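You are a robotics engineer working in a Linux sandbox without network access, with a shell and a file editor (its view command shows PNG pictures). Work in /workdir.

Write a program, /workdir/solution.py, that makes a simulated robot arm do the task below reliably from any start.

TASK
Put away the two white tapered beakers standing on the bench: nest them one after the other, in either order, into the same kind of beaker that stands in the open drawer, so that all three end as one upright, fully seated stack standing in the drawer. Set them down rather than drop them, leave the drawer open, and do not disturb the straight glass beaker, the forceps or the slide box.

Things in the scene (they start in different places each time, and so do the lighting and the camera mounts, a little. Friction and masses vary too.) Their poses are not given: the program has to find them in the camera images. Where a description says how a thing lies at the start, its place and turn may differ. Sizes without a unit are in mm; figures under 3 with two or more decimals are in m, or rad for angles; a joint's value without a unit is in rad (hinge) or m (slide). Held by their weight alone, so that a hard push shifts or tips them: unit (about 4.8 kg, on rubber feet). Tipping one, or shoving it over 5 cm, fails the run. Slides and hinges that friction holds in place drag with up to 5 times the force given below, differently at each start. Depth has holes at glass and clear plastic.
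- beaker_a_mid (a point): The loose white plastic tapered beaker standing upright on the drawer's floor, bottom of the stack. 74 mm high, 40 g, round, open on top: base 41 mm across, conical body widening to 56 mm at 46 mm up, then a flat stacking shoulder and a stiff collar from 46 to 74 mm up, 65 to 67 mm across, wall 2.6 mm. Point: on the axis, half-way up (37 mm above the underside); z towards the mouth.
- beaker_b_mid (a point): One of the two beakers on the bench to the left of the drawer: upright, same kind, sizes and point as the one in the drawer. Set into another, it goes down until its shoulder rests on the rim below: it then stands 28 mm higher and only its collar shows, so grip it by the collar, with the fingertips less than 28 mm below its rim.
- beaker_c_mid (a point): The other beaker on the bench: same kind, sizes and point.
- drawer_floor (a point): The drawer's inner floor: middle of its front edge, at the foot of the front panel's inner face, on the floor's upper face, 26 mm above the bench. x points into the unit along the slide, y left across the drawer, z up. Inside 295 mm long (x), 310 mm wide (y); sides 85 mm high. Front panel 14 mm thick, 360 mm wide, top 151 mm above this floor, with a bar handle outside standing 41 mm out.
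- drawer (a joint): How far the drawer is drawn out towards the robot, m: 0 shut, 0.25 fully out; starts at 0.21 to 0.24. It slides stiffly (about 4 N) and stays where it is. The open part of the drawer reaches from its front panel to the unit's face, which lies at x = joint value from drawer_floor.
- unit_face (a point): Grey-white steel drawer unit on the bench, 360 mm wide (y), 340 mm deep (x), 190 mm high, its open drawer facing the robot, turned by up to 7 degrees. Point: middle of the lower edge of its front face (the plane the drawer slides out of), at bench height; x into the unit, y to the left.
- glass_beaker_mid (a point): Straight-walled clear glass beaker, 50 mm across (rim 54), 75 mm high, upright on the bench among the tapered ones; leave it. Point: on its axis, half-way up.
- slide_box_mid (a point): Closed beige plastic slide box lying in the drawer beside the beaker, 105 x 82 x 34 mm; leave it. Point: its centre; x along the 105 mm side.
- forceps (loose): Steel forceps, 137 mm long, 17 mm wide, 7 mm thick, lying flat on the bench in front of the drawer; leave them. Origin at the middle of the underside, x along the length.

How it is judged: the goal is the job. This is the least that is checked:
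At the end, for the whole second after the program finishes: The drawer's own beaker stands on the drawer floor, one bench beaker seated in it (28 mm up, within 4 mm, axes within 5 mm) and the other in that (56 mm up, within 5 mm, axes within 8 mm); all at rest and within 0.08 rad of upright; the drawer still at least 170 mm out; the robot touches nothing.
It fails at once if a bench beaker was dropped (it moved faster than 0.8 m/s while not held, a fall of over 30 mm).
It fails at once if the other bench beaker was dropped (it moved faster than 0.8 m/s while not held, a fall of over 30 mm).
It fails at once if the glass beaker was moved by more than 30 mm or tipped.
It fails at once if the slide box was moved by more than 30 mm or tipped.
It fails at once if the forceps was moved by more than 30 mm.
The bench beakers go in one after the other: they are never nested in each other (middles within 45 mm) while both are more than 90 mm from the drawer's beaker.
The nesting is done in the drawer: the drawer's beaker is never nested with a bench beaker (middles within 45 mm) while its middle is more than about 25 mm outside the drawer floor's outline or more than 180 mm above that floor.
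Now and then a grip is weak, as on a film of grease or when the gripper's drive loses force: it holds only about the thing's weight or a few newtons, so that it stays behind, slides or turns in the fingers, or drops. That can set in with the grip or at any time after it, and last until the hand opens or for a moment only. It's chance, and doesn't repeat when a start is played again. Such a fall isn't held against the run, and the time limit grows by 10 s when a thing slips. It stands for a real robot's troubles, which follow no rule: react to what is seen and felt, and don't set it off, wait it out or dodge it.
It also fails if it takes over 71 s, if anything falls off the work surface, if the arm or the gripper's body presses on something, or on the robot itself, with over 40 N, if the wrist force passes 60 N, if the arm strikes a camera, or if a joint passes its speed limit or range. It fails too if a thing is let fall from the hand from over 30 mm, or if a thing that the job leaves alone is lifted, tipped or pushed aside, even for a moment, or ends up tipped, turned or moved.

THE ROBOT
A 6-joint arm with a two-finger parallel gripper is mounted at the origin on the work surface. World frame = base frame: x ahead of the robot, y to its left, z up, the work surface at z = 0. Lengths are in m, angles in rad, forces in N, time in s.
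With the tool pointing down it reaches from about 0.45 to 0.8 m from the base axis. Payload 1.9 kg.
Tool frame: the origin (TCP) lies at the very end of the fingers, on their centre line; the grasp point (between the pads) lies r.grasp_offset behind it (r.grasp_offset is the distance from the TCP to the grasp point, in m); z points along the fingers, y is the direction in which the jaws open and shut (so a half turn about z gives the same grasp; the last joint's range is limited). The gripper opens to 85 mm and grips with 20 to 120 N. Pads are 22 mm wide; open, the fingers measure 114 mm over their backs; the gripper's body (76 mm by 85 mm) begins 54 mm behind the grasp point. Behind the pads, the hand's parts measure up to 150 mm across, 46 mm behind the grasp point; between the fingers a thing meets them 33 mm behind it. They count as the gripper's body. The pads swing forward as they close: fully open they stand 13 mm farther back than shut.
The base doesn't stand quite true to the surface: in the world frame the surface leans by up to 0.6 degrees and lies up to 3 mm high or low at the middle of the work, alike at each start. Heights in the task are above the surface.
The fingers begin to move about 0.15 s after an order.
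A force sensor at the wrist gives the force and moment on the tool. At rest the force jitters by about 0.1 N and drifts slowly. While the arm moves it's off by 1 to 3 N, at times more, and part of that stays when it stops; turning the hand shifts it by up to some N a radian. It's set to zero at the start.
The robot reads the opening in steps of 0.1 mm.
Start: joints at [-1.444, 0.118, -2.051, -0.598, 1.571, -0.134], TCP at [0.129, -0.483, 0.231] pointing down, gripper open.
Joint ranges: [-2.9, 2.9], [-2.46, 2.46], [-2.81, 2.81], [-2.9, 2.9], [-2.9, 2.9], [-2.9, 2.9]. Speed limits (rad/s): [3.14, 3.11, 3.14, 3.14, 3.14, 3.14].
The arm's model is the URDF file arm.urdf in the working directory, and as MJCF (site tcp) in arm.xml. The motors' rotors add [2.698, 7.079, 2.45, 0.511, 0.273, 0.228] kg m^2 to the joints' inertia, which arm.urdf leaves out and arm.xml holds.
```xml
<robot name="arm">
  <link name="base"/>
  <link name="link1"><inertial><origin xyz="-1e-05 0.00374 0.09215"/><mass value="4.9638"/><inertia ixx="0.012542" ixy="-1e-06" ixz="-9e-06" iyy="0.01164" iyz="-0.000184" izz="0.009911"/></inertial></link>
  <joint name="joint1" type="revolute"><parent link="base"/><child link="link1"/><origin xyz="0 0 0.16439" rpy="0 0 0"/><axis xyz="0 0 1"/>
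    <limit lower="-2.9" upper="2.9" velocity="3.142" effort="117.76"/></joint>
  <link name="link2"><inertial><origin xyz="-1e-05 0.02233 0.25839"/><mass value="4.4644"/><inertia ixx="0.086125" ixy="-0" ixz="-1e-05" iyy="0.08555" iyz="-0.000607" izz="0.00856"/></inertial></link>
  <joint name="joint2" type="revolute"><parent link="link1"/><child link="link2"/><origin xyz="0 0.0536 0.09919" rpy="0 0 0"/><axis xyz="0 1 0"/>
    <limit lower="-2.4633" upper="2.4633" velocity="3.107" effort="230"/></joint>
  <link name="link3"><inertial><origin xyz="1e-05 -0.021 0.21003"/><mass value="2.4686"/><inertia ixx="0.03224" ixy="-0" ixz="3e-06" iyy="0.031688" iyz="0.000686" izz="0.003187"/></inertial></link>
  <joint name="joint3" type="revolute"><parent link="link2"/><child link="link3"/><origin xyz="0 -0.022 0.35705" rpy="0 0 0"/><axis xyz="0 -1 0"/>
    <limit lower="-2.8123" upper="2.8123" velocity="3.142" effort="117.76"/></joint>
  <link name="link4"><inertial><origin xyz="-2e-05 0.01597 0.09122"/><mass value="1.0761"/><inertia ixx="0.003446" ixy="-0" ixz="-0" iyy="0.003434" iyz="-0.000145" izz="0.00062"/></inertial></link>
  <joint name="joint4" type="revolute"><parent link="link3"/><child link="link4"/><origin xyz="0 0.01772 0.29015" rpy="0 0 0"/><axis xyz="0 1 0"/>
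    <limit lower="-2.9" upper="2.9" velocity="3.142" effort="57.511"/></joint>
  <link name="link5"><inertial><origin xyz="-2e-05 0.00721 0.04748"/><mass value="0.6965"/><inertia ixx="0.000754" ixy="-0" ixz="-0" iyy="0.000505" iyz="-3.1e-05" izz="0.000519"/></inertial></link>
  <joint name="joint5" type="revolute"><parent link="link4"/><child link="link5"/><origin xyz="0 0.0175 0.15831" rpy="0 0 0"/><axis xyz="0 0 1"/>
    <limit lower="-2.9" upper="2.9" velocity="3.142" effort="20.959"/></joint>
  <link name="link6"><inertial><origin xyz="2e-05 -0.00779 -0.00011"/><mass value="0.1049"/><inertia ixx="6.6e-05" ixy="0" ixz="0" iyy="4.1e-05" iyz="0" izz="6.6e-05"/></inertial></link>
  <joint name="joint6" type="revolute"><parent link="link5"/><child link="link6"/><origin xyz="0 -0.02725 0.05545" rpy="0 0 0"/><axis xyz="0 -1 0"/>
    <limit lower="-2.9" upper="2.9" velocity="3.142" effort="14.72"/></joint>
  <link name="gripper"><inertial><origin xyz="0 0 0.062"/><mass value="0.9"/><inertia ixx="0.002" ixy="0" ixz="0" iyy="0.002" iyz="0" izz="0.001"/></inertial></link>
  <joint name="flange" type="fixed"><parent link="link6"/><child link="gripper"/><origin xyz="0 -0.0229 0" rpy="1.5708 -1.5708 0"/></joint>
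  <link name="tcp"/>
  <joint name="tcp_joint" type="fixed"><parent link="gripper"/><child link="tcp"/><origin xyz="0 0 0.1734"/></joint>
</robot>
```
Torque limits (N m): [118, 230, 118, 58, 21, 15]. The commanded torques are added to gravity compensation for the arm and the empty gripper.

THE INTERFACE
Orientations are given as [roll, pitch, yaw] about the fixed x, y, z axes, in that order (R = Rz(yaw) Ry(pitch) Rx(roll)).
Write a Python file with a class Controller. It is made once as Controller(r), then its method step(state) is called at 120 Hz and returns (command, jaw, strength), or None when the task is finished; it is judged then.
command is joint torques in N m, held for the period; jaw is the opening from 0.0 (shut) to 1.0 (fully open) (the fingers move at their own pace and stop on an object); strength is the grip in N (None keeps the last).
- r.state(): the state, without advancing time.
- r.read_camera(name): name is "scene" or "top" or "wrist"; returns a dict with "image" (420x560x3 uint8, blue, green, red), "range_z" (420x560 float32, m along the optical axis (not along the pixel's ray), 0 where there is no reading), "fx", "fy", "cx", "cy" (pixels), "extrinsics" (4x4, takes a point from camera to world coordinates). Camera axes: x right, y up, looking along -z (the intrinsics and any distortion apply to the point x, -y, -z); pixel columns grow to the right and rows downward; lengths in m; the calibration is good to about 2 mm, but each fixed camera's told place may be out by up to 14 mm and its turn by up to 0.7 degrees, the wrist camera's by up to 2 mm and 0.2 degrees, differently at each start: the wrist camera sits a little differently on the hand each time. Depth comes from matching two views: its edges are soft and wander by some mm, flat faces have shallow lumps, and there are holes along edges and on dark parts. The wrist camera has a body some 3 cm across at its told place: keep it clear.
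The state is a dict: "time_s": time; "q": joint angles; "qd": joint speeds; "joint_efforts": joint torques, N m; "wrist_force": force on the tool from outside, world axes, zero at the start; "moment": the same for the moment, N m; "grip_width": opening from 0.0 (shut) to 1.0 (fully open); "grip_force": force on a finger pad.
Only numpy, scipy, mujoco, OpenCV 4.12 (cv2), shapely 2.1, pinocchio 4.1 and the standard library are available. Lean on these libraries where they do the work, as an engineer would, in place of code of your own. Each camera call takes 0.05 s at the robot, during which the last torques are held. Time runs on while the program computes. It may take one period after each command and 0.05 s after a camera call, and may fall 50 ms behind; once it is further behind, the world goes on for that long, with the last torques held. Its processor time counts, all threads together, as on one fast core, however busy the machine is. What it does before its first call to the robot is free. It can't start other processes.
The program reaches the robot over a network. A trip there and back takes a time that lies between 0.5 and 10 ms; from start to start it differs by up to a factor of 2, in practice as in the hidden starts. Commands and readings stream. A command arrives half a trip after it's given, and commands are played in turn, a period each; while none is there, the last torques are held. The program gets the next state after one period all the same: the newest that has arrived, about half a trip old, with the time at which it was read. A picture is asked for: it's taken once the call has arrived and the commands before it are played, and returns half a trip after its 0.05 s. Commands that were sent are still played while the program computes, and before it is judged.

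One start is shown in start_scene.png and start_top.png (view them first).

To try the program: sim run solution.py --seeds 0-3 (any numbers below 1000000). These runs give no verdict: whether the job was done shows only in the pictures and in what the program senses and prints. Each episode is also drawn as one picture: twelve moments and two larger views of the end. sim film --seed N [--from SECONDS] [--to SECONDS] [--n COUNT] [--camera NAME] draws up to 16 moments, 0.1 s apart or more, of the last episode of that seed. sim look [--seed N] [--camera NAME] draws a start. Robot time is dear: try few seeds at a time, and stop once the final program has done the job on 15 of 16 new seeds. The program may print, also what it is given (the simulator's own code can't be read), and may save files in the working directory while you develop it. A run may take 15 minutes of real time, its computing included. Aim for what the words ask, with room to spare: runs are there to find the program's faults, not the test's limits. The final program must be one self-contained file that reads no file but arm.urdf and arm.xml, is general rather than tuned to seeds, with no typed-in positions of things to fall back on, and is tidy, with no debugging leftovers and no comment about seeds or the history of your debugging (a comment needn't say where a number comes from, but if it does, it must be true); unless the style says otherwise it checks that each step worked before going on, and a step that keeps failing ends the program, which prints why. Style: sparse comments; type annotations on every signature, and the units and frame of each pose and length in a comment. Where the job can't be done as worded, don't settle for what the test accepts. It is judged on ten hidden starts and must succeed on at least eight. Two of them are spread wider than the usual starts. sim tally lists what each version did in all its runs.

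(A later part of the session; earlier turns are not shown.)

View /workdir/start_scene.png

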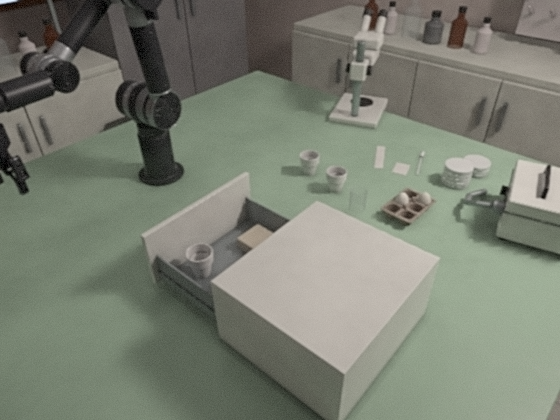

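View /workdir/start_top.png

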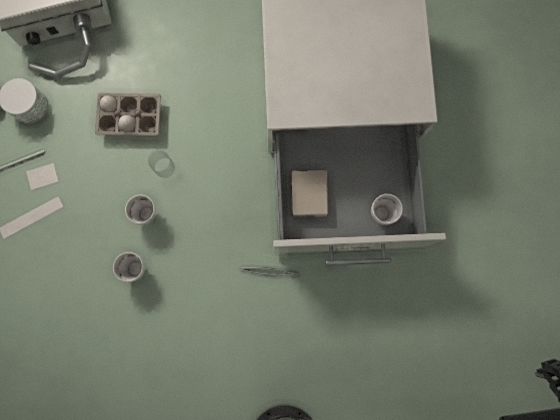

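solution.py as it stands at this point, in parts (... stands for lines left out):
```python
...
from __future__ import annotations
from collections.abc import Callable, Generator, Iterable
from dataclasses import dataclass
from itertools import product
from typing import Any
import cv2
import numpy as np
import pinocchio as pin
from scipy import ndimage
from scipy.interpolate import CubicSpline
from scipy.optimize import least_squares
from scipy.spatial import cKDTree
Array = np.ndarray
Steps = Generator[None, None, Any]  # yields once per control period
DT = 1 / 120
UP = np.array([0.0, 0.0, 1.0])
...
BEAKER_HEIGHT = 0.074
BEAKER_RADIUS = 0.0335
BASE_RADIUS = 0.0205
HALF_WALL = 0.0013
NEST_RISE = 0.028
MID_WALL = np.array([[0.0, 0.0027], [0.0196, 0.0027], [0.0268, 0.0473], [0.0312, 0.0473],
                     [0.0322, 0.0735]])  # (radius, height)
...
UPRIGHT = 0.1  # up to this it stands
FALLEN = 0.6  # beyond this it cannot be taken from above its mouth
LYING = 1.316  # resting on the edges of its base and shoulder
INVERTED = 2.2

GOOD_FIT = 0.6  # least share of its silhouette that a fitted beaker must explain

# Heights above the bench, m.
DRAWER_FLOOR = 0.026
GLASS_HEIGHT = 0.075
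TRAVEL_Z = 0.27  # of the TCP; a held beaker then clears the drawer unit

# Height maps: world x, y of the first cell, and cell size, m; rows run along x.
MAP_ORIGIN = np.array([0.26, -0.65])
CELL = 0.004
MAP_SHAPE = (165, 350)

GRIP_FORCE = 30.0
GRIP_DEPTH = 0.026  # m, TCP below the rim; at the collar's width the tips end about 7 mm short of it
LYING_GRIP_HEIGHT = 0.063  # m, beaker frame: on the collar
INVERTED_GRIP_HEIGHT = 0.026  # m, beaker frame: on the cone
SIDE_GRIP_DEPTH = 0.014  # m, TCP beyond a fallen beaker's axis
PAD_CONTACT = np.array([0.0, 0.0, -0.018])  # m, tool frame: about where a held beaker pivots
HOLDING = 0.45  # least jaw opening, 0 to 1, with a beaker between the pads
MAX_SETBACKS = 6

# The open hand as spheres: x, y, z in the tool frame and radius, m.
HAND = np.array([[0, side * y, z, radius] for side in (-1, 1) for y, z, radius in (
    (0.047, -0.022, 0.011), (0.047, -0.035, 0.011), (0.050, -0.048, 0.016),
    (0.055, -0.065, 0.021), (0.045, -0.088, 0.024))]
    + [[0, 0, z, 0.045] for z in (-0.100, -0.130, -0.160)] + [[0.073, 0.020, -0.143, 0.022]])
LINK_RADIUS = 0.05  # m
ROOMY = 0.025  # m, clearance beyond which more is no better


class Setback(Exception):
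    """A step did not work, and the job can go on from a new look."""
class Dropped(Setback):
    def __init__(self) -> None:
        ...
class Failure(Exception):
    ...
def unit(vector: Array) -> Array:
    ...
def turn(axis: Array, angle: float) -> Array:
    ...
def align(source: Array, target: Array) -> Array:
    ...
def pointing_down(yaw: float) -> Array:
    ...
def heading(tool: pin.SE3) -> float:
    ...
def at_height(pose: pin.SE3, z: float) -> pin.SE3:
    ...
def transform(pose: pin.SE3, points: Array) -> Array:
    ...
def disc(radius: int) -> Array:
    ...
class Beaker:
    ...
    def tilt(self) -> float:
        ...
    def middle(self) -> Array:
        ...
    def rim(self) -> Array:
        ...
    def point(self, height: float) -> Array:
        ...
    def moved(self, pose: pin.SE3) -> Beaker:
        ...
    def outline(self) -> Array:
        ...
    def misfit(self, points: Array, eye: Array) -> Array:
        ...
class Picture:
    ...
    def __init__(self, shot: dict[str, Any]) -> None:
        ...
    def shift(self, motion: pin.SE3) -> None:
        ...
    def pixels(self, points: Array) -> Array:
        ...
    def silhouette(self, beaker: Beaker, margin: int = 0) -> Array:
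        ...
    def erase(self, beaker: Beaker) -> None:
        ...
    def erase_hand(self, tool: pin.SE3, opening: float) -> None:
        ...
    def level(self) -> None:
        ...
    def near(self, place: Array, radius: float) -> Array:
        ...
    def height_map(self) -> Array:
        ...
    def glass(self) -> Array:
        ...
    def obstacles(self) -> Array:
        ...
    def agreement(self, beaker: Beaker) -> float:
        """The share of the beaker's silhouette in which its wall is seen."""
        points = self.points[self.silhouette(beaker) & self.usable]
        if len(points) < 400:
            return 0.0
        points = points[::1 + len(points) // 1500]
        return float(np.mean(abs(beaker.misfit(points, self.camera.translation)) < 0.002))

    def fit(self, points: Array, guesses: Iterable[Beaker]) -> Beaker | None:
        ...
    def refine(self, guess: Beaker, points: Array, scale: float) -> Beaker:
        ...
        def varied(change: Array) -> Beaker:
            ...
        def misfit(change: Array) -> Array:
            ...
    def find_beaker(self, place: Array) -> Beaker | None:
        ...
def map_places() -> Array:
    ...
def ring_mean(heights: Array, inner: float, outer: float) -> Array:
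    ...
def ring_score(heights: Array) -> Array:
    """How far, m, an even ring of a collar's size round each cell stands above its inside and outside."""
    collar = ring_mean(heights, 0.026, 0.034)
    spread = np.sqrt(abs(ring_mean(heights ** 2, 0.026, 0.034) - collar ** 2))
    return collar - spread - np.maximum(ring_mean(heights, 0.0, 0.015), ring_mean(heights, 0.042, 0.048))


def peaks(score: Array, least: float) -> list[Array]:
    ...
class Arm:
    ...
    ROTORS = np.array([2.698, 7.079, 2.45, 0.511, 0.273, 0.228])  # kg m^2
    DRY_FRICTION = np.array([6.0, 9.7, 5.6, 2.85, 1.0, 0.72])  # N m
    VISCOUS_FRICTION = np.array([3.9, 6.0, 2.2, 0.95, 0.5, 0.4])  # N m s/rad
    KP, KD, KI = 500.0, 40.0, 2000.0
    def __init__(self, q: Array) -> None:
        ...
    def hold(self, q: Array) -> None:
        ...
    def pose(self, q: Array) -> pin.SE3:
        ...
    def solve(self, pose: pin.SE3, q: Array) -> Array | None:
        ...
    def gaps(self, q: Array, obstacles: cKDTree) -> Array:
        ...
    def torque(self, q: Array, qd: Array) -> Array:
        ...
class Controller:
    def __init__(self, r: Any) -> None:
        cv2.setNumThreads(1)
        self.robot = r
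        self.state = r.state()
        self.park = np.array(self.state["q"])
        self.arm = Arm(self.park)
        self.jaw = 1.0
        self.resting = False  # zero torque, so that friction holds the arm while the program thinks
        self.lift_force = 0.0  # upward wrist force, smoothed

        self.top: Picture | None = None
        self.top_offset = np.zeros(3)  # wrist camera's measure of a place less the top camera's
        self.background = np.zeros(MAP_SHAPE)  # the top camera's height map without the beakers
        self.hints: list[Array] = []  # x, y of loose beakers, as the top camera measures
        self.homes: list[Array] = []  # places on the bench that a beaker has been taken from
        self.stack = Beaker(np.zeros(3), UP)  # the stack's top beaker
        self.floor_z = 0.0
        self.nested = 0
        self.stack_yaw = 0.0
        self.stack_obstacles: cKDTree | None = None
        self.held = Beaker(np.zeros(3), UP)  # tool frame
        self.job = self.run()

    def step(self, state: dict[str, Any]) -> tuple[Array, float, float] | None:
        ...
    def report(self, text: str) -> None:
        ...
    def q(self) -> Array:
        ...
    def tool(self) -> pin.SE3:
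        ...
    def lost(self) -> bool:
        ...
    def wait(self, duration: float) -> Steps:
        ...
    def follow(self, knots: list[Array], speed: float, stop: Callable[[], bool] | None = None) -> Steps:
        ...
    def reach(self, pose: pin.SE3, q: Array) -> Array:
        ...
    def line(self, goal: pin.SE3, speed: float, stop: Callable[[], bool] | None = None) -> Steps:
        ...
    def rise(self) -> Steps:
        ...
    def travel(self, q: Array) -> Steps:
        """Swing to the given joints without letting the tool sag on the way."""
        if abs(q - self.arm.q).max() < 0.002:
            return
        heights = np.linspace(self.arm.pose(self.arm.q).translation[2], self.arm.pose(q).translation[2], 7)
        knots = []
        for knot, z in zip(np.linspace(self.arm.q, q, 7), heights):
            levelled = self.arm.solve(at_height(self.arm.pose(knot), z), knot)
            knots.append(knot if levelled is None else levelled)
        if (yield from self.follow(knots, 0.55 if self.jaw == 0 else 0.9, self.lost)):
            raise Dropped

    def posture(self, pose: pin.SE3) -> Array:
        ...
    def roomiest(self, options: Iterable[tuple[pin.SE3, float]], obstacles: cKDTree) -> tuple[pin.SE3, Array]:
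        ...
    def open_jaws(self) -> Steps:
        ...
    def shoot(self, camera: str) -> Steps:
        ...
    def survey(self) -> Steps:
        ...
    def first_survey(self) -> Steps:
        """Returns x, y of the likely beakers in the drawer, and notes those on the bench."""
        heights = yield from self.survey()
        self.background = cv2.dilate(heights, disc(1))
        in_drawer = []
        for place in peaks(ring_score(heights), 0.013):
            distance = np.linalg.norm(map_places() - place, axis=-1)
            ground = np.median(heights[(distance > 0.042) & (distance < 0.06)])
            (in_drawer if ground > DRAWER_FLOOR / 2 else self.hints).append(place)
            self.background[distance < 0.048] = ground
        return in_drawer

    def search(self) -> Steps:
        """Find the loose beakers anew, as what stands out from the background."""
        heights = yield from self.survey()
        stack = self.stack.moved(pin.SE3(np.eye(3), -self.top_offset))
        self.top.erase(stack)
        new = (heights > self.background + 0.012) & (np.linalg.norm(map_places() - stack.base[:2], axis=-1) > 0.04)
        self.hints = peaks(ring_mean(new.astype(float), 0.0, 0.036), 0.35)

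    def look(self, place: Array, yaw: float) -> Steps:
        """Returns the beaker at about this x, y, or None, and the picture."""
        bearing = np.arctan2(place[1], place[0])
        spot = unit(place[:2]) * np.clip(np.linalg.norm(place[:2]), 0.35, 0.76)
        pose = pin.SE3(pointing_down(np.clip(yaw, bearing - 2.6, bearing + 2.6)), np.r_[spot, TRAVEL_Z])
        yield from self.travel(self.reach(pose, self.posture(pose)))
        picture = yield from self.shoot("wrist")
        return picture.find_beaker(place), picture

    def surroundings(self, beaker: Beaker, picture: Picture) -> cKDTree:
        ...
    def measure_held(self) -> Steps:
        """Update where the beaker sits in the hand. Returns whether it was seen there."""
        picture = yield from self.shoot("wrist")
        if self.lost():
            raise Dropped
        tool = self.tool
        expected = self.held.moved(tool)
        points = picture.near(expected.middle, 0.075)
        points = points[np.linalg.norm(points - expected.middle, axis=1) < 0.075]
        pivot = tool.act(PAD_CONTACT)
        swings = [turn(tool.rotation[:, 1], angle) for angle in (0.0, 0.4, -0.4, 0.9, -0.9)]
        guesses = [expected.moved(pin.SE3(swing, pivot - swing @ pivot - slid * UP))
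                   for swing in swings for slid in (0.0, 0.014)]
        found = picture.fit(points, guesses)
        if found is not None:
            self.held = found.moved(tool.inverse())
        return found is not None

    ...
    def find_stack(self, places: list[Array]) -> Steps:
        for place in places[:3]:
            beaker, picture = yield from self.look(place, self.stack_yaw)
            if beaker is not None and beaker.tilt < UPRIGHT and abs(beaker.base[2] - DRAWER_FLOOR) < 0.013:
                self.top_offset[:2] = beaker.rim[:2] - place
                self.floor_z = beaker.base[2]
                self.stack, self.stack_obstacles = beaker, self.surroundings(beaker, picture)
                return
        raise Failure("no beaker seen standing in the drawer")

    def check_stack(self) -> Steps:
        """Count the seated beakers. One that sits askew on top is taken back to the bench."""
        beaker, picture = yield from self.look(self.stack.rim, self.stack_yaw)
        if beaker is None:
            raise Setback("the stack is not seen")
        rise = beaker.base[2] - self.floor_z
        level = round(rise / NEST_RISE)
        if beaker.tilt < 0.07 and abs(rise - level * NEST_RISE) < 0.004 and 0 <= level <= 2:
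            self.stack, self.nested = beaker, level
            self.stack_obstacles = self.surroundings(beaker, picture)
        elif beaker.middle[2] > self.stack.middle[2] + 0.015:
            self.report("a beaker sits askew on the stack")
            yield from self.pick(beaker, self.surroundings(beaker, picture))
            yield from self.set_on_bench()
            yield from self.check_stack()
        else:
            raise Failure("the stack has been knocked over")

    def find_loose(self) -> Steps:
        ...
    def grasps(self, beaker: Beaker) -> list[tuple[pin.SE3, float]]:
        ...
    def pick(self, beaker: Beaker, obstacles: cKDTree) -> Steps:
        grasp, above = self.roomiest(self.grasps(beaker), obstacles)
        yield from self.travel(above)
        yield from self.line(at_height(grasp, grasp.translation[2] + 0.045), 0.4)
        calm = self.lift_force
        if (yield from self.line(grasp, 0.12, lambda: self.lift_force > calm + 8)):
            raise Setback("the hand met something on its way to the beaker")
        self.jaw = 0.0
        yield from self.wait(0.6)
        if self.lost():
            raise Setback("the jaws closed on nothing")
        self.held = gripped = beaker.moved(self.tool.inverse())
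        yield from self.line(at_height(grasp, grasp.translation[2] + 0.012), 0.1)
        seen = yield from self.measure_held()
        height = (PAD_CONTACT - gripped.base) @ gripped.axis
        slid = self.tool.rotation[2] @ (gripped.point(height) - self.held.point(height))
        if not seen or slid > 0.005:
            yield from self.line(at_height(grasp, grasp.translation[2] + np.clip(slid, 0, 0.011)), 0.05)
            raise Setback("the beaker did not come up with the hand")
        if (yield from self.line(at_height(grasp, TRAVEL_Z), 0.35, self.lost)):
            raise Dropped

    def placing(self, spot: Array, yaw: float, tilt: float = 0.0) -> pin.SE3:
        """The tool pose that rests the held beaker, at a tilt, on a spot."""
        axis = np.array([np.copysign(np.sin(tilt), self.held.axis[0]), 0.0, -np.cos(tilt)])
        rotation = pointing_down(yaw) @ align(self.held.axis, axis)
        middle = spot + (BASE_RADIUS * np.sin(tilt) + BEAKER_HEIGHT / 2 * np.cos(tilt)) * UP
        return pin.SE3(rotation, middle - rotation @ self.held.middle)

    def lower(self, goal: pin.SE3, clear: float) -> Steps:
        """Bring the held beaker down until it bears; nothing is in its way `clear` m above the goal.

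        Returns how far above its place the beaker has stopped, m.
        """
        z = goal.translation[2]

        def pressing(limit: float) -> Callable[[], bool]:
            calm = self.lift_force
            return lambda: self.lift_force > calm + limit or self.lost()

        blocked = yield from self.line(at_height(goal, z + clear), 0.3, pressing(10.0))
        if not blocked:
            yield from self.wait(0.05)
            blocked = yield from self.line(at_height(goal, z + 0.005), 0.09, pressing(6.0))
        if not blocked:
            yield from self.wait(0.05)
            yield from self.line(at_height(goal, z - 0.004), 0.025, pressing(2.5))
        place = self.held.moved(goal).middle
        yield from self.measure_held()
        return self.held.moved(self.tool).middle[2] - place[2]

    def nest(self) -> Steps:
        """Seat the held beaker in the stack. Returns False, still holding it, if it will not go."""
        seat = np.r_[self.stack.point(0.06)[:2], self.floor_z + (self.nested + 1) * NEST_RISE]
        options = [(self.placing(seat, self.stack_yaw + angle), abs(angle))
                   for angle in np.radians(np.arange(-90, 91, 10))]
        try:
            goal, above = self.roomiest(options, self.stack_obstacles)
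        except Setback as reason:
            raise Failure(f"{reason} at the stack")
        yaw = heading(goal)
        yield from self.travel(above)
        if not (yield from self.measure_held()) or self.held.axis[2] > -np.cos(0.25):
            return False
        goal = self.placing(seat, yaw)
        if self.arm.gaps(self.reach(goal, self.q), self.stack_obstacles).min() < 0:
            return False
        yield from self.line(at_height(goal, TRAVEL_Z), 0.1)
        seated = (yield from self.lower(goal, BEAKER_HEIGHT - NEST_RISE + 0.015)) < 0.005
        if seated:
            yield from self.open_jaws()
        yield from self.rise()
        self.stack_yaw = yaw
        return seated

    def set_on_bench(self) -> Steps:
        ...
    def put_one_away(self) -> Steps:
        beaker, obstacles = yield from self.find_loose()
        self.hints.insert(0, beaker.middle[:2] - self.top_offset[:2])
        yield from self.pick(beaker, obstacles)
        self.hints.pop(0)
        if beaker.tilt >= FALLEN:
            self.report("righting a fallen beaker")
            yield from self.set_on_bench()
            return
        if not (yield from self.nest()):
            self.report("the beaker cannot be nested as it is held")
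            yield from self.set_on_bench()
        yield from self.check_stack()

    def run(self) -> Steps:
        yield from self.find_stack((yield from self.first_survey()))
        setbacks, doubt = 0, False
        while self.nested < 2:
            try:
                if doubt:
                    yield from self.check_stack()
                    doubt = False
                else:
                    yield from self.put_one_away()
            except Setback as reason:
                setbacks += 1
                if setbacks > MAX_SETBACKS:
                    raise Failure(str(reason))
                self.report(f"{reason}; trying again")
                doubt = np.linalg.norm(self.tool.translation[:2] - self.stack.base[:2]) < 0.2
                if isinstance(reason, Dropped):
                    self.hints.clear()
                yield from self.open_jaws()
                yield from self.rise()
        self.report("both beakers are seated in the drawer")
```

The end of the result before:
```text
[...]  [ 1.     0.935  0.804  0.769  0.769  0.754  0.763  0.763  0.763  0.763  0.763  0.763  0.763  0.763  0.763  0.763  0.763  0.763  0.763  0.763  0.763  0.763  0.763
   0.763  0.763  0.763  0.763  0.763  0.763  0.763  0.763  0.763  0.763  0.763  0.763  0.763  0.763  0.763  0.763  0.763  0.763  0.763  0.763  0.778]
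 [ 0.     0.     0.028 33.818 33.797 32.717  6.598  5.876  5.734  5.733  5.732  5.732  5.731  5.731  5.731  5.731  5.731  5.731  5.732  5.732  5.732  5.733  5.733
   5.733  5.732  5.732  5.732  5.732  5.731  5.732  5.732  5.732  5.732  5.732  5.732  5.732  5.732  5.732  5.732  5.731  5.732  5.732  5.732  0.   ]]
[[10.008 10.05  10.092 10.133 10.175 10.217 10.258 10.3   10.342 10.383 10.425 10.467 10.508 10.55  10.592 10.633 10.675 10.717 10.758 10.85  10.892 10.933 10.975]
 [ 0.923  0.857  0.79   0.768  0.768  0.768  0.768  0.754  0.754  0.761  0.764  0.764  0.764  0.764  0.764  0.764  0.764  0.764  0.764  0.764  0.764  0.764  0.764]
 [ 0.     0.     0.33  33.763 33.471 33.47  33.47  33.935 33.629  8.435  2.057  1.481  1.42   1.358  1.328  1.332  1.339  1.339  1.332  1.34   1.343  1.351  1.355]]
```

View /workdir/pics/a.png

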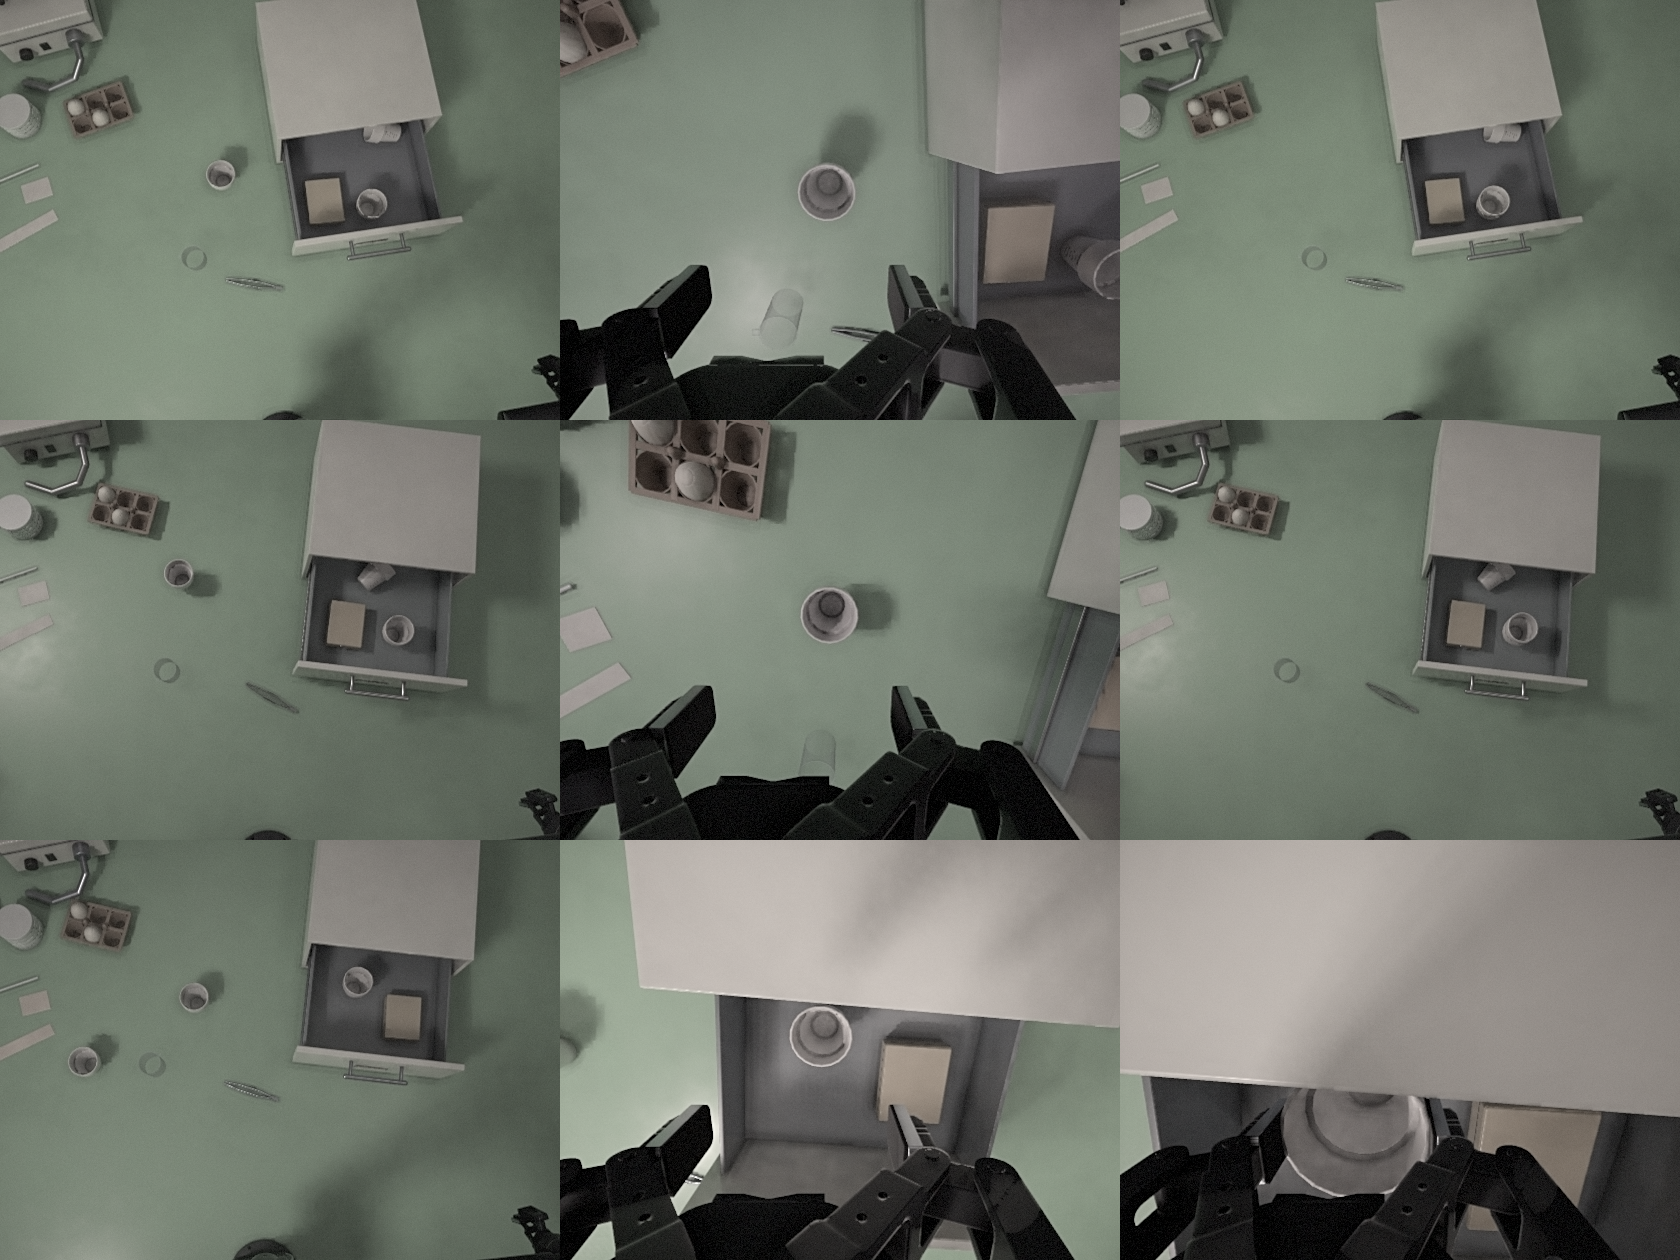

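```bash
cd /workdir; python - <<'E'
s=open('solution.py').read()
def rep(a,b):
    global s
    assert s.count(a)==1,(s.count(a),a)
    s=s.replace(a,b)
def between(a,b,new):
    global s
    i=s.index(a);j=s.index(b,i);s=s[:i]+new+s[j:]
rep('''    + [[0, 0, z, 0.045] for z in (-0.100, -0.130, -0.160)] + [[0.073, 0.020, -0.143, 0.022]])''',
'''    + [[0, y, z, 0.039] for y in (-0.005, 0.005) for z in (-0.09, -0.11, -0.13, -0.15)]  # body
    + [[0.073, 0.020, -0.143, 0.022]])  # camera''')
rep('''(0.045, -0.088, 0.024))]
''','''(0.045, -0.088, 0.024))]  # fingers
''')
rep('MAX_SETBACKS = 6','MAX_SETBACKS = 8')
rep('GRIP_FORCE = 30.0\n','GRIP_FORCE = 30.0  # N\nWEAK_GRIP = 10.0  # N\n')
rep('''GLASS_HEIGHT = 0.075
''','''GLASS_HEIGHT = 0.075
WALL_HEIGHT = 0.168  # above the full stack, below the tops of the front panel and the unit
''')
rep('''    return collar - spread - np.maximum(ring_mean(heights, 0.0, 0.015), ring_mean(heights, 0.042, 0.048))''',
'''    outside = ring_mean(np.where(heights < WALL_HEIGHT, heights, DRAWER_FLOOR), 0.042, 0.048)
    return collar - spread - np.maximum(ring_mean(heights, 0.0, 0.015), outside)''')
between('''        """The share of the beaker's silhouette''','''        points = points[::1 + len(points) // 1500]''','''        """The share of the beaker's silhouette, as far as nothing hides it, in which its wall is seen."""
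        eye = self.camera.translation
        shown = self.points[self.silhouette(beaker) & self.usable]
        points = shown[np.linalg.norm(shown - eye, axis=1) > np.linalg.norm(beaker.middle - eye) - 0.055]
        if len(points) < max(400, 0.4 * len(shown)):
            return 0.0
''')
rep("abs(beaker.misfit(points, self.camera.translation)) < 0.002","abs(beaker.misfit(points, eye)) < 0.002")
rep('''    # Motion
''','''    def weak(self) -> bool:
        return self.state["grip_force"] < WEAK_GRIP

    # Motion
''')
between('''        """Swing to the given joints''','''            raise Dropped''','''        """Swing to the given joints without sagging on the way; a held beaker goes straight."""
        if abs(q - self.arm.q).max() < 0.002:
            return
        holding = self.jaw == 0
        straight = np.linspace(self.arm.pose(self.arm.q).translation, self.arm.pose(q).translation, 7)
        knots = []
        for knot, place in zip(np.linspace(self.arm.q, q, 7), straight):
            pose = self.arm.pose(knot)
            solution = self.arm.solve(pin.SE3(pose.rotation, place) if holding else at_height(pose, place[2]), knot)
            knots.append(knot if solution is None else solution)
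        if (yield from self.follow(knots, 0.5 if holding else 0.9, self.lost)):
''')
between('''        """Returns x, y of the likely beakers in the drawer''','''    def search(''','''        """Note the likely beakers. Returns their x, y, those standing highest first."""
        heights = yield from self.survey()
        self.hints = peaks(ring_score(heights), 0.013)
        self.background = cv2.dilate(heights, disc(1))
        levels = []
        for place in self.hints:
            distance = np.linalg.norm(map_places() - place, axis=-1)
            levels.append(heights[distance < BEAKER_RADIUS].mean())
            self.background[distance < 0.048] = np.median(heights[(distance > 0.042) & (distance < 0.06)])
        return [self.hints[index] for index in np.argsort(levels)[::-1]]

''')
rep('''        spot = unit(place[:2]) * np.clip(np.linalg.norm(place[:2]), 0.35, 0.76)
        pose = pin.SE3(pointing_down(np.clip(yaw, bearing - 2.6, bearing + 2.6)), np.r_[spot, TRAVEL_Z])
''','''        rotation = pointing_down(np.clip(yaw, bearing - 2.4, bearing + 2.4))
        spot = place[:2] - 0.035 * rotation[:2, 0]  # brings the camera nearly overhead
        spot *= np.clip(np.linalg.norm(spot), 0.35, 0.76) / np.linalg.norm(spot)
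        pose = pin.SE3(rotation, np.r_[spot, TRAVEL_Z])
''')
rep('''        for place in places[:3]:
''','''        for place in places[:4]:
''')
rep('''                self.floor_z = beaker.base[2]
''','''                self.hints = [hint for hint in self.hints if hint is not place]
                self.floor_z = beaker.base[2]
''')
between('''        if self.lost():
            raise Setback("the jaws closed''','''    def placing(''','''        if self.lost() or self.weak():
            raise Setback("the grip is not firm")
        self.held = gripped = beaker.moved(self.tool.inverse())
        yield from self.line(at_height(grasp, grasp.translation[2] + 0.012), 0.1)
        seen = yield from self.measure_held()
        height = (PAD_CONTACT - gripped.base) @ gripped.axis
        slid = self.tool.rotation[2] @ (gripped.point(height) - self.held.point(height))
        if not seen or slid > 0.005:
            yield from self.line(at_height(grasp, grasp.translation[2] + np.clip(slid, 0, 0.011)), 0.05)
            raise Setback("the beaker did not come up with the hand")
        if (yield from self.line(at_height(grasp, TRAVEL_Z), 0.35, self.weak)):
            yield from self.lower(grasp, 0.025)
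            raise Setback("the grip weakened, so the beaker was put back")

''')
between('''        z = goal.translation[2]

        def pressing''','''        place = self.held.moved(goal).middle''','''        for height, speed, force in ((clear, 0.3, 10.0), (0.005, 0.09, 6.0), (-0.004, 0.025, 2.5)):
            stage = at_height(goal, goal.translation[2] + height)
            if stage.translation[2] < self.tool.translation[2]:
                yield from self.wait(0.05)
                if (yield from self.line(stage, speed, self.guard(force))):
                    break
''')
rep('''    # Motion
''','''    def guard(self, force: float) -> Callable[[], bool]:
        """A stop for downward moves: the hand is pushed up by `force`, N, or loses its beaker."""
        limit = self.lift_force + force
        return lambda: self.lift_force > limit or self.lost()

    # Motion
''')
rep('''        calm = self.lift_force
        if (yield from self.line(grasp, 0.12, lambda: self.lift_force > calm + 8)):''','''        if (yield from self.line(grasp, 0.12, self.guard(8.0))):''')
rep("np.radians(np.arange(-90, 91, 10))","np.radians(np.arange(-90, 91, 5))")
rep('''                doubt = np.linalg.norm(self.tool.translation[:2] - self.stack.base[:2]) < 0.2
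                if isinstance(reason, Dropped):
                    self.hints.clear()
''','''                if isinstance(reason, Dropped):
                    self.hints.clear()
                    doubt = True
''')
rep('''        yield from self.check_stack()

    def run''','''        self.stack_in_doubt = True

    def run''')
rep('''        setbacks, doubt = 0, False''','''        setbacks = 0''')
rep('''                if doubt:
                    yield from self.check_stack()
                    doubt = False
''','''                if self.stack_in_doubt:
                    yield from self.check_stack()
''')
rep("                    doubt = True","                    self.stack_in_doubt = True")
rep('''            self.stack, self.nested = beaker, level
''','''            self.stack, self.nested, self.stack_in_doubt = beaker, level, False
''')
rep('''            yield from self.set_on_bench()
            yield from self.check_stack()
''','''            yield from self.set_on_bench()
''')
rep('''        self.floor_z = 0.0
        self.nested = 0
        self.stack_yaw = 0.0
''','''        self.floor_z = 0.0  # m, of the drawer's floor under the stack
        self.nested = 0
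        self.stack_in_doubt = False
        self.stack_yaw = 0.0  # rad, of the hand at the stack
''')
open('solution.py','w').write(s)
E
cat > t4.py <<'E'
import pickle,glob,numpy as np
from solution import *
np.set_printoptions(precision=3,suppress=True,linewidth=170)
for f in sorted(glob.glob('data/r*.pk')):
    P,L=pickle.load(open(f,'rb'));t=Picture(P[0][1]);t.level();H=t.height_map();S=ring_score(H)
    print([(tuple(p.round(2).tolist()),round(S[tuple(np.round((p-MAP_ORIGIN)/CELL).astype(int))]*1e3),round(1e3*H[np.linalg.norm(map_places()-p,axis=-1)<.0335].mean())) for p in peaks(S,.006)[:5]])
a=Arm(np.zeros(6));park=np.array([-1.444,0.118,-2.051,-0.598,1.571,-0.134])
for r in np.arange(.28,.86,.04): print(round(r,2),[a.solve(pin.SE3(pointing_down(0),np.array([r,0,z])),np.r_[0,park[1:5],0]) is not None for z in(.045,.27)])
E
python t4.py; sed -n '/^class Controller/,$p' solution.py
```

```text
[((0.6, 0.01), 27, 58), ((0.69, 0.18), 24, 38), ((0.39, 0.31), 24, 39)]
[((0.48, 0.53), 33, 37), ((0.62, 0.14), 27, 35), ((0.53, -0.2), 24, 60), ((0.84, 0.41), 11, 27)]
[((0.46, 0.4), 33, 37), ((0.54, 0.18), 30, 31), ((0.55, -0.1), 22, 60), ((0.78, 0.36), 7, 26)]
[((0.63, 0.23), 32, 38), ((0.4, 0.47), 28, 40), ((0.61, -0.09), 21, 63)]
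[((0.57, 0.3), 33, 37), ((0.6, -0.15), 32, 63), ((0.65, 0.15), 16, 33)]
[((0.61, 0.38), 30, 35), ((0.68, 0.23), 28, 38), ((0.54, -0.29), 24, 65), ((0.92, 0.55), 7, 18)]
[((0.48, -0.24), 30, 59), ((0.43, 0.23), 25, 31), ((0.38, 0.33), 23, 34)]
[((0.52, 0.26), 31, 35), ((0.6, -0.09), 29, 62), ((0.44, 0.31), 26, 35)]
[((0.61, 0.38), 30, 35), ((0.68, 0.23), 28, 38), ((0.54, -0.29), 24, 65), ((0.92, 0.55), 7, 18)]
[((0.46, 0.4), 33, 37), ((0.54, 0.18), 30, 31), ((0.55, -0.1), 22, 60), ((0.78, 0.36), 7, 26)]
[((0.46, 0.4), 33, 37), ((0.54, 0.18), 30, 31), ((0.55, -0.1), 22, 60), ((0.78, 0.36), 7, 26)]
[((0.41, 0.19), 31, 32), ((0.48, 0.37), 29, 36), ((0.54, -0.08), 21, 60), ((0.76, 0.32), 6, 23)]
[((0.44, 0.3), 31, 34), ((0.55, 0.17), 27, 32), ((0.58, -0.19), 20, 61), ((0.85, 0.3), 10, 24)]
[((0.48, 0.53), 33, 37), ((0.62, 0.14), 27, 35), ((0.53, -0.2), 24, 60), ((0.84, 0.41), 11, 27)]
[((0.61, 0.38), 30, 35), ((0.68, 0.23), 28, 38), ((0.54, -0.29), 24, 65), ((0.92, 0.55), 7, 18)]
[((0.48, 0.43), 30, 36), ((0.64, 0.19), 21, 36), ((0.67, -0.2), 20, 59), ((0.83, 0.39), 6, 26)]
0.28 [False, True]
0.32 [False, True]
0.36 [False, True]
0.4 [True, True]
0.44 [True, True]
0.48 [True, True]
0.52 [True, True]
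0.56 [True, True]
0.6 [True, True]
0.64 [True, True]
0.68 [True, True]
0.72 [True, True]
0.76 [True, True]
0.8 [True, True]
0.84 [True, False]
class Controller:
    def __init__(self, r: Any) -> None:
        cv2.setNumThreads(1)
        self.robot = r
        self.state = r.state()
        self.park = np.array(self.state["q"])
        self.arm = Arm(self.park)
        self.jaw = 1.0
        self.resting = False  # zero torque, so that friction holds the arm while the program thinks
        self.lift_force = 0.0  # upward wrist force, smoothed

        self.top: Picture | None = None
        self.top_offset = np.zeros(3)  # wrist camera's measure of a place less the top camera's
        self.background = np.zeros(MAP_SHAPE)  # the top camera's height map without the beakers
        self.hints: list[Array] = []  # x, y of loose beakers, as the top camera measures
        self.homes: list[Array] = []  # places on the bench that a beaker has been taken from
        self.stack = Beaker(np.zeros(3), UP)  # the stack's top beaker
        self.floor_z = 0.0  # m, of the drawer's floor under the stack
        self.nested = 0
        self.stack_in_doubt = False
        self.stack_yaw = 0.0  # rad, of the hand at the stack
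        self.stack_obstacles: cKDTree | None = None
        self.held = Beaker(np.zeros(3), UP)  # tool frame
        self.job = self.run()

    def step(self, state: dict[str, Any]) -> tuple[Array, float, float] | None:
        self.state = state
        self.lift_force += 0.35 * (state["wrist_force"][2] - self.lift_force)
        try:
            next(self.job)
        except StopIteration:
            return None
        except Failure as reason:
            self.report(f"giving up: {reason}")
            return None
        torque = np.zeros(6) if self.resting else self.arm.torque(self.q, np.array(state["qd"]))
        return torque, self.jaw, GRIP_FORCE

    def report(self, text: str) -> None:
        print(f"{self.state['time_s']:5.1f} s  {text}")

    @property
    def q(self) -> Array:
        return np.array(self.state["q"])

    @property
    def tool(self) -> pin.SE3:
        return self.arm.pose(self.q)

    def lost(self) -> bool:
        return self.jaw == 0 and self.state["grip_width"] < HOLDING

    def weak(self) -> bool:
        return self.state["grip_force"] < WEAK_GRIP

    def guard(self, force: float) -> Callable[[], bool]:
        """A stop for downward moves: the hand is pushed up by `force`, N, or loses its beaker."""
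        limit = self.lift_force + force
        return lambda: self.lift_force > limit or self.lost()

    # Motion

    def wait(self, duration: float) -> Steps:
        for _ in range(round(duration / DT)):
            yield

    def follow(self, knots: list[Array], speed: float, stop: Callable[[], bool] | None = None) -> Steps:
        """Move through joint knots at a peak TCP speed, m/s. Returns whether `stop` ended it."""
        path = CubicSpline(np.linspace(0, 1, len(knots)), knots)
        samples = path(np.linspace(0, 1, 9))
        length = np.linalg.norm(np.diff([self.arm.pose(q).translation for q in samples], axis=0), axis=1).sum()
        sweep = 8 * abs(np.diff(samples, axis=0)).max()
        duration = max(0.2, 1.875 * length / speed, 1.875 * sweep / 2.0,
                       np.sqrt(5.8 * length / 2.0), np.sqrt(5.8 * sweep / 7.0))
        self.resting = False
        self.arm.hold(knots[0])
        phase, pace, stopped = 0.0, 1.0, False
        while phase < 1 and pace > 0:
            stopped = stopped or (stop is not None and stop())
            phase = min(1.0, phase + pace * DT / duration)
            s = phase ** 3 * (10 - 15 * phase + 6 * phase ** 2)
            sd = 30 * (phase * (1 - phase)) ** 2 * pace / duration
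            sdd = 60 * phase * (1 - phase) * (1 - 2 * phase) * (pace / duration) ** 2
            if stopped:
                pace -= DT * 2.5 / max(sd * length / pace, 1e-3)  # brakes at 2.5 m/s^2
            self.arm.q, self.arm.qd = path(s), path(s, 1) * sd
            self.arm.qdd = path(s, 2) * sd ** 2 + path(s, 1) * sdd
            yield
        self.arm.hold(self.q if stopped else self.arm.q)
        return stopped

    def reach(self, pose: pin.SE3, q: Array) -> Array:
        solution = self.arm.solve(pose, q)
        if solution is None:
            raise Failure(f"cannot reach {pose.translation.round(3)}")
        return solution

    def line(self, goal: pin.SE3, speed: float, stop: Callable[[], bool] | None = None) -> Steps:
        knots = [self.arm.q]
        start = self.arm.pose(self.arm.q)
        for share in np.linspace(0, 1, 7)[1:]:
            knots.append(self.reach(pin.SE3.Interpolate(start, goal, share), knots[-1]))
        return (yield from self.follow(knots, speed, stop))

    def rise(self) -> Steps:
        pose = self.arm.pose(self.arm.q)
        if pose.translation[2] < TRAVEL_Z - 0.01:
            yield from self.line(at_height(pose, TRAVEL_Z), 0.4)

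    def travel(self, q: Array) -> Steps:
        """Swing to the given joints without sagging on the way; a held beaker goes straight."""
        if abs(q - self.arm.q).max() < 0.002:
            return
        holding = self.jaw == 0
        straight = np.linspace(self.arm.pose(self.arm.q).translation, self.arm.pose(q).translation, 7)
        knots = []
        for knot, place in zip(np.linspace(self.arm.q, q, 7), straight):
            pose = self.arm.pose(knot)
            solution = self.arm.solve(pin.SE3(pose.rotation, place) if holding else at_height(pose, place[2]), knot)
            knots.append(knot if solution is None else solution)
        if (yield from self.follow(knots, 0.5 if holding else 0.9, self.lost)):
            raise Dropped

    def posture(self, pose: pin.SE3) -> Array:
        """A starting guess for the joints at a pose: the parked arm, swung round to it."""
        bearing = np.arctan2(pose.translation[1], pose.translation[0])
        return np.r_[bearing, self.park[1:5], bearing - heading(pose)]

    def roomiest(self, options: Iterable[tuple[pin.SE3, float]], obstacles: cKDTree) -> tuple[pin.SE3, Array]:
        """Of (tool pose, cost) options, the best that clears the obstacles, and the joints above it."""
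        best, best_cost = None, np.inf
        for pose, cost in sorted(options, key=lambda option: option[1]):
            if cost >= best_cost:
                break
            low = self.arm.solve(pose, self.posture(pose))
            high = None if low is None else self.arm.solve(at_height(pose, TRAVEL_Z), low)
            if high is None or abs(high[5] - low[5]) > 2:
                continue
            gaps = self.arm.gaps(low, obstacles)
            cost += 10 * (np.clip(1 - gaps / ROOMY, 0, None) ** 2).sum()
            if gaps.min() > 0 and cost < best_cost:
                best, best_cost = (pose, high), cost
        if best is None:
            raise Setback("no room for the hand")
        return best

    def open_jaws(self) -> Steps:
        self.jaw = 1.0
        for _ in range(round(1.5 / DT)):
            if self.state["grip_width"] > 0.97:
                return
            yield
        raise Failure("the jaws do not open")

    # Seeing

    def shoot(self, camera: str) -> Steps:
        yield from self.wait(0.1)
        self.resting = True
        yield from self.wait(0.03)
        picture = Picture(self.robot.read_camera(camera))
        if camera == "wrist":
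            picture.erase_hand(self.tool, 0.085 * self.state["grip_width"])
        return picture

    def survey(self) -> Steps:
        """Take the top picture with the arm out of its way. Returns its height map."""
        yield from self.travel(self.park)
        self.top = yield from self.shoot("top")
        self.top.level()
        self.top.usable &= self.top.points[..., 0] > MAP_ORIGIN[0]  # leaves out the parked arm
        return self.top.height_map()

    def first_survey(self) -> Steps:
        """Note the likely beakers. Returns their x, y, those standing highest first."""
        heights = yield from self.survey()
        self.hints = peaks(ring_score(heights), 0.013)
        self.background = cv2.dilate(heights, disc(1))
        levels = []
        for place in self.hints:
            distance = np.linalg.norm(map_places() - place, axis=-1)
            levels.append(heights[distance < BEAKER_RADIUS].mean())
            self.background[distance < 0.048] = np.median(heights[(distance > 0.042) & (distance < 0.06)])
        return [self.hints[index] for index in np.argsort(levels)[::-1]]

    def search(self) -> Steps:
        """Find the loose beakers anew, as what stands out from the background."""
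        heights = yield from self.survey()
        stack = self.stack.moved(pin.SE3(np.eye(3), -self.top_offset))
        self.top.erase(stack)
        new = (heights > self.background + 0.012) & (np.linalg.norm(map_places() - stack.base[:2], axis=-1) > 0.04)
        self.hints = peaks(ring_mean(new.astype(float), 0.0, 0.036), 0.35)

    def look(self, place: Array, yaw: float) -> Steps:
        """Returns the beaker at about this x, y, or None, and the picture."""
        bearing = np.arctan2(place[1], place[0])
        rotation = pointing_down(np.clip(yaw, bearing - 2.4, bearing + 2.4))
        spot = place[:2] - 0.035 * rotation[:2, 0]  # brings the camera nearly overhead
        spot *= np.clip(np.linalg.norm(spot), 0.35, 0.76) / np.linalg.norm(spot)
        pose = pin.SE3(rotation, np.r_[spot, TRAVEL_Z])
        yield from self.travel(self.reach(pose, self.posture(pose)))
        picture = yield from self.shoot("wrist")
        return picture.find_beaker(place), picture

    def surroundings(self, beaker: Beaker, picture: Picture) -> cKDTree:
        """All that the top camera and a wrist picture show, but for this beaker."""
        picture.erase(beaker)
        self.top.erase(beaker.moved(pin.SE3(np.eye(3), -self.top_offset)))
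        points = np.vstack([picture.obstacles(), self.top.obstacles() + self.top_offset])
        return cKDTree(points, balanced_tree=False, compact_nodes=False)

    def measure_held(self) -> Steps:
        """Update where the beaker sits in the hand. Returns whether it was seen there."""
        picture = yield from self.shoot("wrist")
        if self.lost():
            raise Dropped
        tool = self.tool
        expected = self.held.moved(tool)
        points = picture.near(expected.middle, 0.075)
        points = points[np.linalg.norm(points - expected.middle, axis=1) < 0.075]
        pivot = tool.act(PAD_CONTACT)
        swings = [turn(tool.rotation[:, 1], angle) for angle in (0.0, 0.4, -0.4, 0.9, -0.9)]
        guesses = [expected.moved(pin.SE3(swing, pivot - swing @ pivot - slid * UP))
                   for swing in swings for slid in (0.0, 0.014)]
        found = picture.fit(points, guesses)
        if found is not None:
            self.held = found.moved(tool.inverse())
        return found is not None

    # The job

    def find_stack(self, places: list[Array]) -> Steps:
        for place in places[:4]:
            beaker, picture = yield from self.look(place, self.stack_yaw)
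            if beaker is not None and beaker.tilt < UPRIGHT and abs(beaker.base[2] - DRAWER_FLOOR) < 0.013:
                self.top_offset[:2] = beaker.rim[:2] - place
                self.hints = [hint for hint in self.hints if hint is not place]
                self.floor_z = beaker.base[2]
                self.stack, self.stack_obstacles = beaker, self.surroundings(beaker, picture)
                return
        raise Failure("no beaker seen standing in the drawer")

    def check_stack(self) -> Steps:
        """Count the seated beakers. One that sits askew on top is taken back to the bench."""
        beaker, picture = yield from self.look(self.stack.rim, self.stack_yaw)
        if beaker is None:
            raise Setback("the stack is not seen")
        rise = beaker.base[2] - self.floor_z
        level = round(rise / NEST_RISE)
        if beaker.tilt < 0.07 and abs(rise - level * NEST_RISE) < 0.004 and 0 <= level <= 2:
            self.stack, self.nested, self.stack_in_doubt = beaker, level, False
            self.stack_obstacles = self.surroundings(beaker, picture)
        elif beaker.middle[2] > self.stack.middle[2] + 0.015:
            self.report("a beaker sits askew on the stack")
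            yield from self.pick(beaker, self.surroundings(beaker, picture))
            yield from self.set_on_bench()
        else:
            raise Failure("the stack has been knocked over")

    def find_loose(self) -> Steps:
        """Returns the next beaker to put away and the obstacles round it."""
        if not self.hints:
            yield from self.search()
        while self.hints:
            place = self.hints.pop(0) + self.top_offset[:2]
            beaker, picture = yield from self.look(place, self.stack_yaw)
            for _ in range(8):  # a fallen beaker may still be rolling
                if beaker is None or beaker.tilt < UPRIGHT:
                    break
                before = beaker
                picture = yield from self.shoot("wrist")
                beaker = picture.find_beaker(before.middle)
                if beaker is not None and np.linalg.norm(beaker.rim - before.rim) < 0.0015:
                    break
            if beaker is None or np.linalg.norm(beaker.rim[:2] - self.stack.rim[:2]) < 0.02:
                continue
            if beaker.tilt < UPRIGHT and beaker.base[2] < DRAWER_FLOOR / 2:
                self.homes.append(beaker.base)
            return beaker, self.surroundings(beaker, picture)
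        raise Setback("no loose beaker seen")

    def grasps(self, beaker: Beaker) -> list[tuple[pin.SE3, float]]:
        """Tool poses that hold the beaker, each with a cost."""
        if beaker.tilt < FALLEN:
            axis = UP if beaker.tilt < UPRIGHT else beaker.axis
            tcp = beaker.point(BEAKER_HEIGHT - GRIP_DEPTH)
            return [(pin.SE3(align(UP, axis) @ pointing_down(self.stack_yaw + angle), tcp), abs(angle))
                    for angle in np.radians(np.arange(-120, 121, 10))]
        # The hand leans against the turn to come, so that it leans about as far the other way after it.
        if beaker.tilt < INVERTED:
            height, leans = LYING_GRIP_HEIGHT, np.radians([38, 48, 28, 18, 8, 0])
            pivots = [unit(np.cross(UP, beaker.axis))]
        else:
            height, leans = INVERTED_GRIP_HEIGHT, np.radians([50, 42, 34])
            pivots = [align(-UP, beaker.axis) @ turn(UP, yaw)[:, 0] for yaw in np.radians(np.arange(0, 360, 20))]
        options = []
        for pivot, lean in product(pivots, leans):
            forward = turn(pivot, lean) @ unit(pivot[2] * pivot - UP)
            tcp = beaker.point(height) + SIDE_GRIP_DEPTH * forward
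            for jaws in (pivot, -pivot):
                pose = pin.SE3(np.c_[np.cross(jaws, forward), jaws, forward], tcp)
                options.append((pose, 2 * abs(lean - leans[0]) + 0.2 * abs(heading(pose) - self.stack_yaw)))
        return options

    def pick(self, beaker: Beaker, obstacles: cKDTree) -> Steps:
        grasp, above = self.roomiest(self.grasps(beaker), obstacles)
        yield from self.travel(above)
        yield from self.line(at_height(grasp, grasp.translation[2] + 0.045), 0.4)
        if (yield from self.line(grasp, 0.12, self.guard(8.0))):
            raise Setback("the hand met something on its way to the beaker")
        self.jaw = 0.0
        yield from self.wait(0.6)
        if self.lost() or self.weak():
            raise Setback("the grip is not firm")
        self.held = gripped = beaker.moved(self.tool.inverse())
        yield from self.line(at_height(grasp, grasp.translation[2] + 0.012), 0.1)
        seen = yield from self.measure_held()
        height = (PAD_CONTACT - gripped.base) @ gripped.axis
        slid = self.tool.rotation[2] @ (gripped.point(height) - self.held.point(height))
        if not seen or slid > 0.005:
            yield from self.line(at_height(grasp, grasp.translation[2] + np.clip(slid, 0, 0.011)), 0.05)
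            raise Setback("the beaker did not come up with the hand")
        if (yield from self.line(at_height(grasp, TRAVEL_Z), 0.35, self.weak)):
            yield from self.lower(grasp, 0.025)
            raise Setback("the grip weakened, so the beaker was put back")

    def placing(self, spot: Array, yaw: float, tilt: float = 0.0) -> pin.SE3:
        """The tool pose that rests the held beaker, at a tilt, on a spot."""
        axis = np.array([np.copysign(np.sin(tilt), self.held.axis[0]), 0.0, -np.cos(tilt)])
        rotation = pointing_down(yaw) @ align(self.held.axis, axis)
        middle = spot + (BASE_RADIUS * np.sin(tilt) + BEAKER_HEIGHT / 2 * np.cos(tilt)) * UP
        return pin.SE3(rotation, middle - rotation @ self.held.middle)

    def lower(self, goal: pin.SE3, clear: float) -> Steps:
        """Bring the held beaker down until it bears; nothing is in its way `clear` m above the goal.

        Returns how far above its place the beaker has stopped, m.
        """
        for height, speed, force in ((clear, 0.3, 10.0), (0.005, 0.09, 6.0), (-0.004, 0.025, 2.5)):
            stage = at_height(goal, goal.translation[2] + height)
            if stage.translation[2] < self.tool.translation[2]:
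                yield from self.wait(0.05)
                if (yield from self.line(stage, speed, self.guard(force))):
                    break
        place = self.held.moved(goal).middle
        yield from self.measure_held()
        return self.held.moved(self.tool).middle[2] - place[2]

    def nest(self) -> Steps:
        """Seat the held beaker in the stack. Returns False, still holding it, if it will not go."""
        seat = np.r_[self.stack.point(0.06)[:2], self.floor_z + (self.nested + 1) * NEST_RISE]
        options = [(self.placing(seat, self.stack_yaw + angle), abs(angle))
                   for angle in np.radians(np.arange(-90, 91, 5))]
        try:
            goal, above = self.roomiest(options, self.stack_obstacles)
        except Setback as reason:
            raise Failure(f"{reason} at the stack")
        yaw = heading(goal)
        yield from self.travel(above)
        if not (yield from self.measure_held()) or self.held.axis[2] > -np.cos(0.25):
            return False
        goal = self.placing(seat, yaw)
        if self.arm.gaps(self.reach(goal, self.q), self.stack_obstacles).min() < 0:
            return False
        yield from self.line(at_height(goal, TRAVEL_Z), 0.1)
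        seated = (yield from self.lower(goal, BEAKER_HEIGHT - NEST_RISE + 0.015)) < 0.005
        if seated:
            yield from self.open_jaws()
        yield from self.rise()
        self.stack_yaw = yaw
        return seated

    def set_on_bench(self) -> Steps:
        """Set the held beaker down where one stood before, to be picked afresh.

        It is stood upright, or laid on its side if the hand is at its base.
        """
        yield from self.measure_held()
        tilt, room = (LYING, 0.05) if self.held.axis[2] > 0.3 else (0.0, 0.04)
        obstacles = cKDTree(self.top.obstacles() + self.top_offset)
        homes = [home for home in self.homes if obstacles.query(home + 0.04 * UP)[0] > room]
        options = [(self.placing(home, yaw, tilt), 0.3 * abs(yaw - heading(self.tool)))
                   for home, yaw in product(homes, np.radians(np.arange(-180, 180, 15)))]
        try:
            goal, above = self.roomiest(options, obstacles)
        except Setback:
            raise Failure("no room on the bench to set the beaker down")
        home = min(homes, key=lambda spot: np.linalg.norm(spot - self.held.moved(goal).middle))
        yield from self.travel(above)
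        yield from self.measure_held()
        goal = self.placing(home, heading(goal), tilt)
        yield from self.line(at_height(goal, TRAVEL_Z), 0.2)
        if (yield from self.lower(goal, 0.025)) > 0.02:
            raise Failure("something is in the way on the bench")
        yield from self.open_jaws()
        yield from self.rise()
        self.hints.insert(0, home[:2] - self.top_offset[:2])

    def put_one_away(self) -> Steps:
        beaker, obstacles = yield from self.find_loose()
        self.hints.insert(0, beaker.middle[:2] - self.top_offset[:2])
        yield from self.pick(beaker, obstacles)
        self.hints.pop(0)
        if beaker.tilt >= FALLEN:
            self.report("righting a fallen beaker")
            yield from self.set_on_bench()
            return
        if not (yield from self.nest()):
            self.report("the beaker cannot be nested as it is held")
            yield from self.set_on_bench()
        self.stack_in_doubt = True

    def run(self) -> Steps:
        yield from self.find_stack((yield from self.first_survey()))
        setbacks = 0
        while self.nested < 2:
            try:
                if self.stack_in_doubt:
                    yield from self.check_stack()
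                else:
                    yield from self.put_one_away()
            except Setback as reason:
                setbacks += 1
                if setbacks > MAX_SETBACKS:
                    raise Failure(str(reason))
                self.report(f"{reason}; trying again")
                if isinstance(reason, Dropped):
                    self.hints.clear()
                    self.stack_in_doubt = True
                yield from self.open_jaws()
                yield from self.rise()
        self.report("both beakers are seated in the drawer")
```

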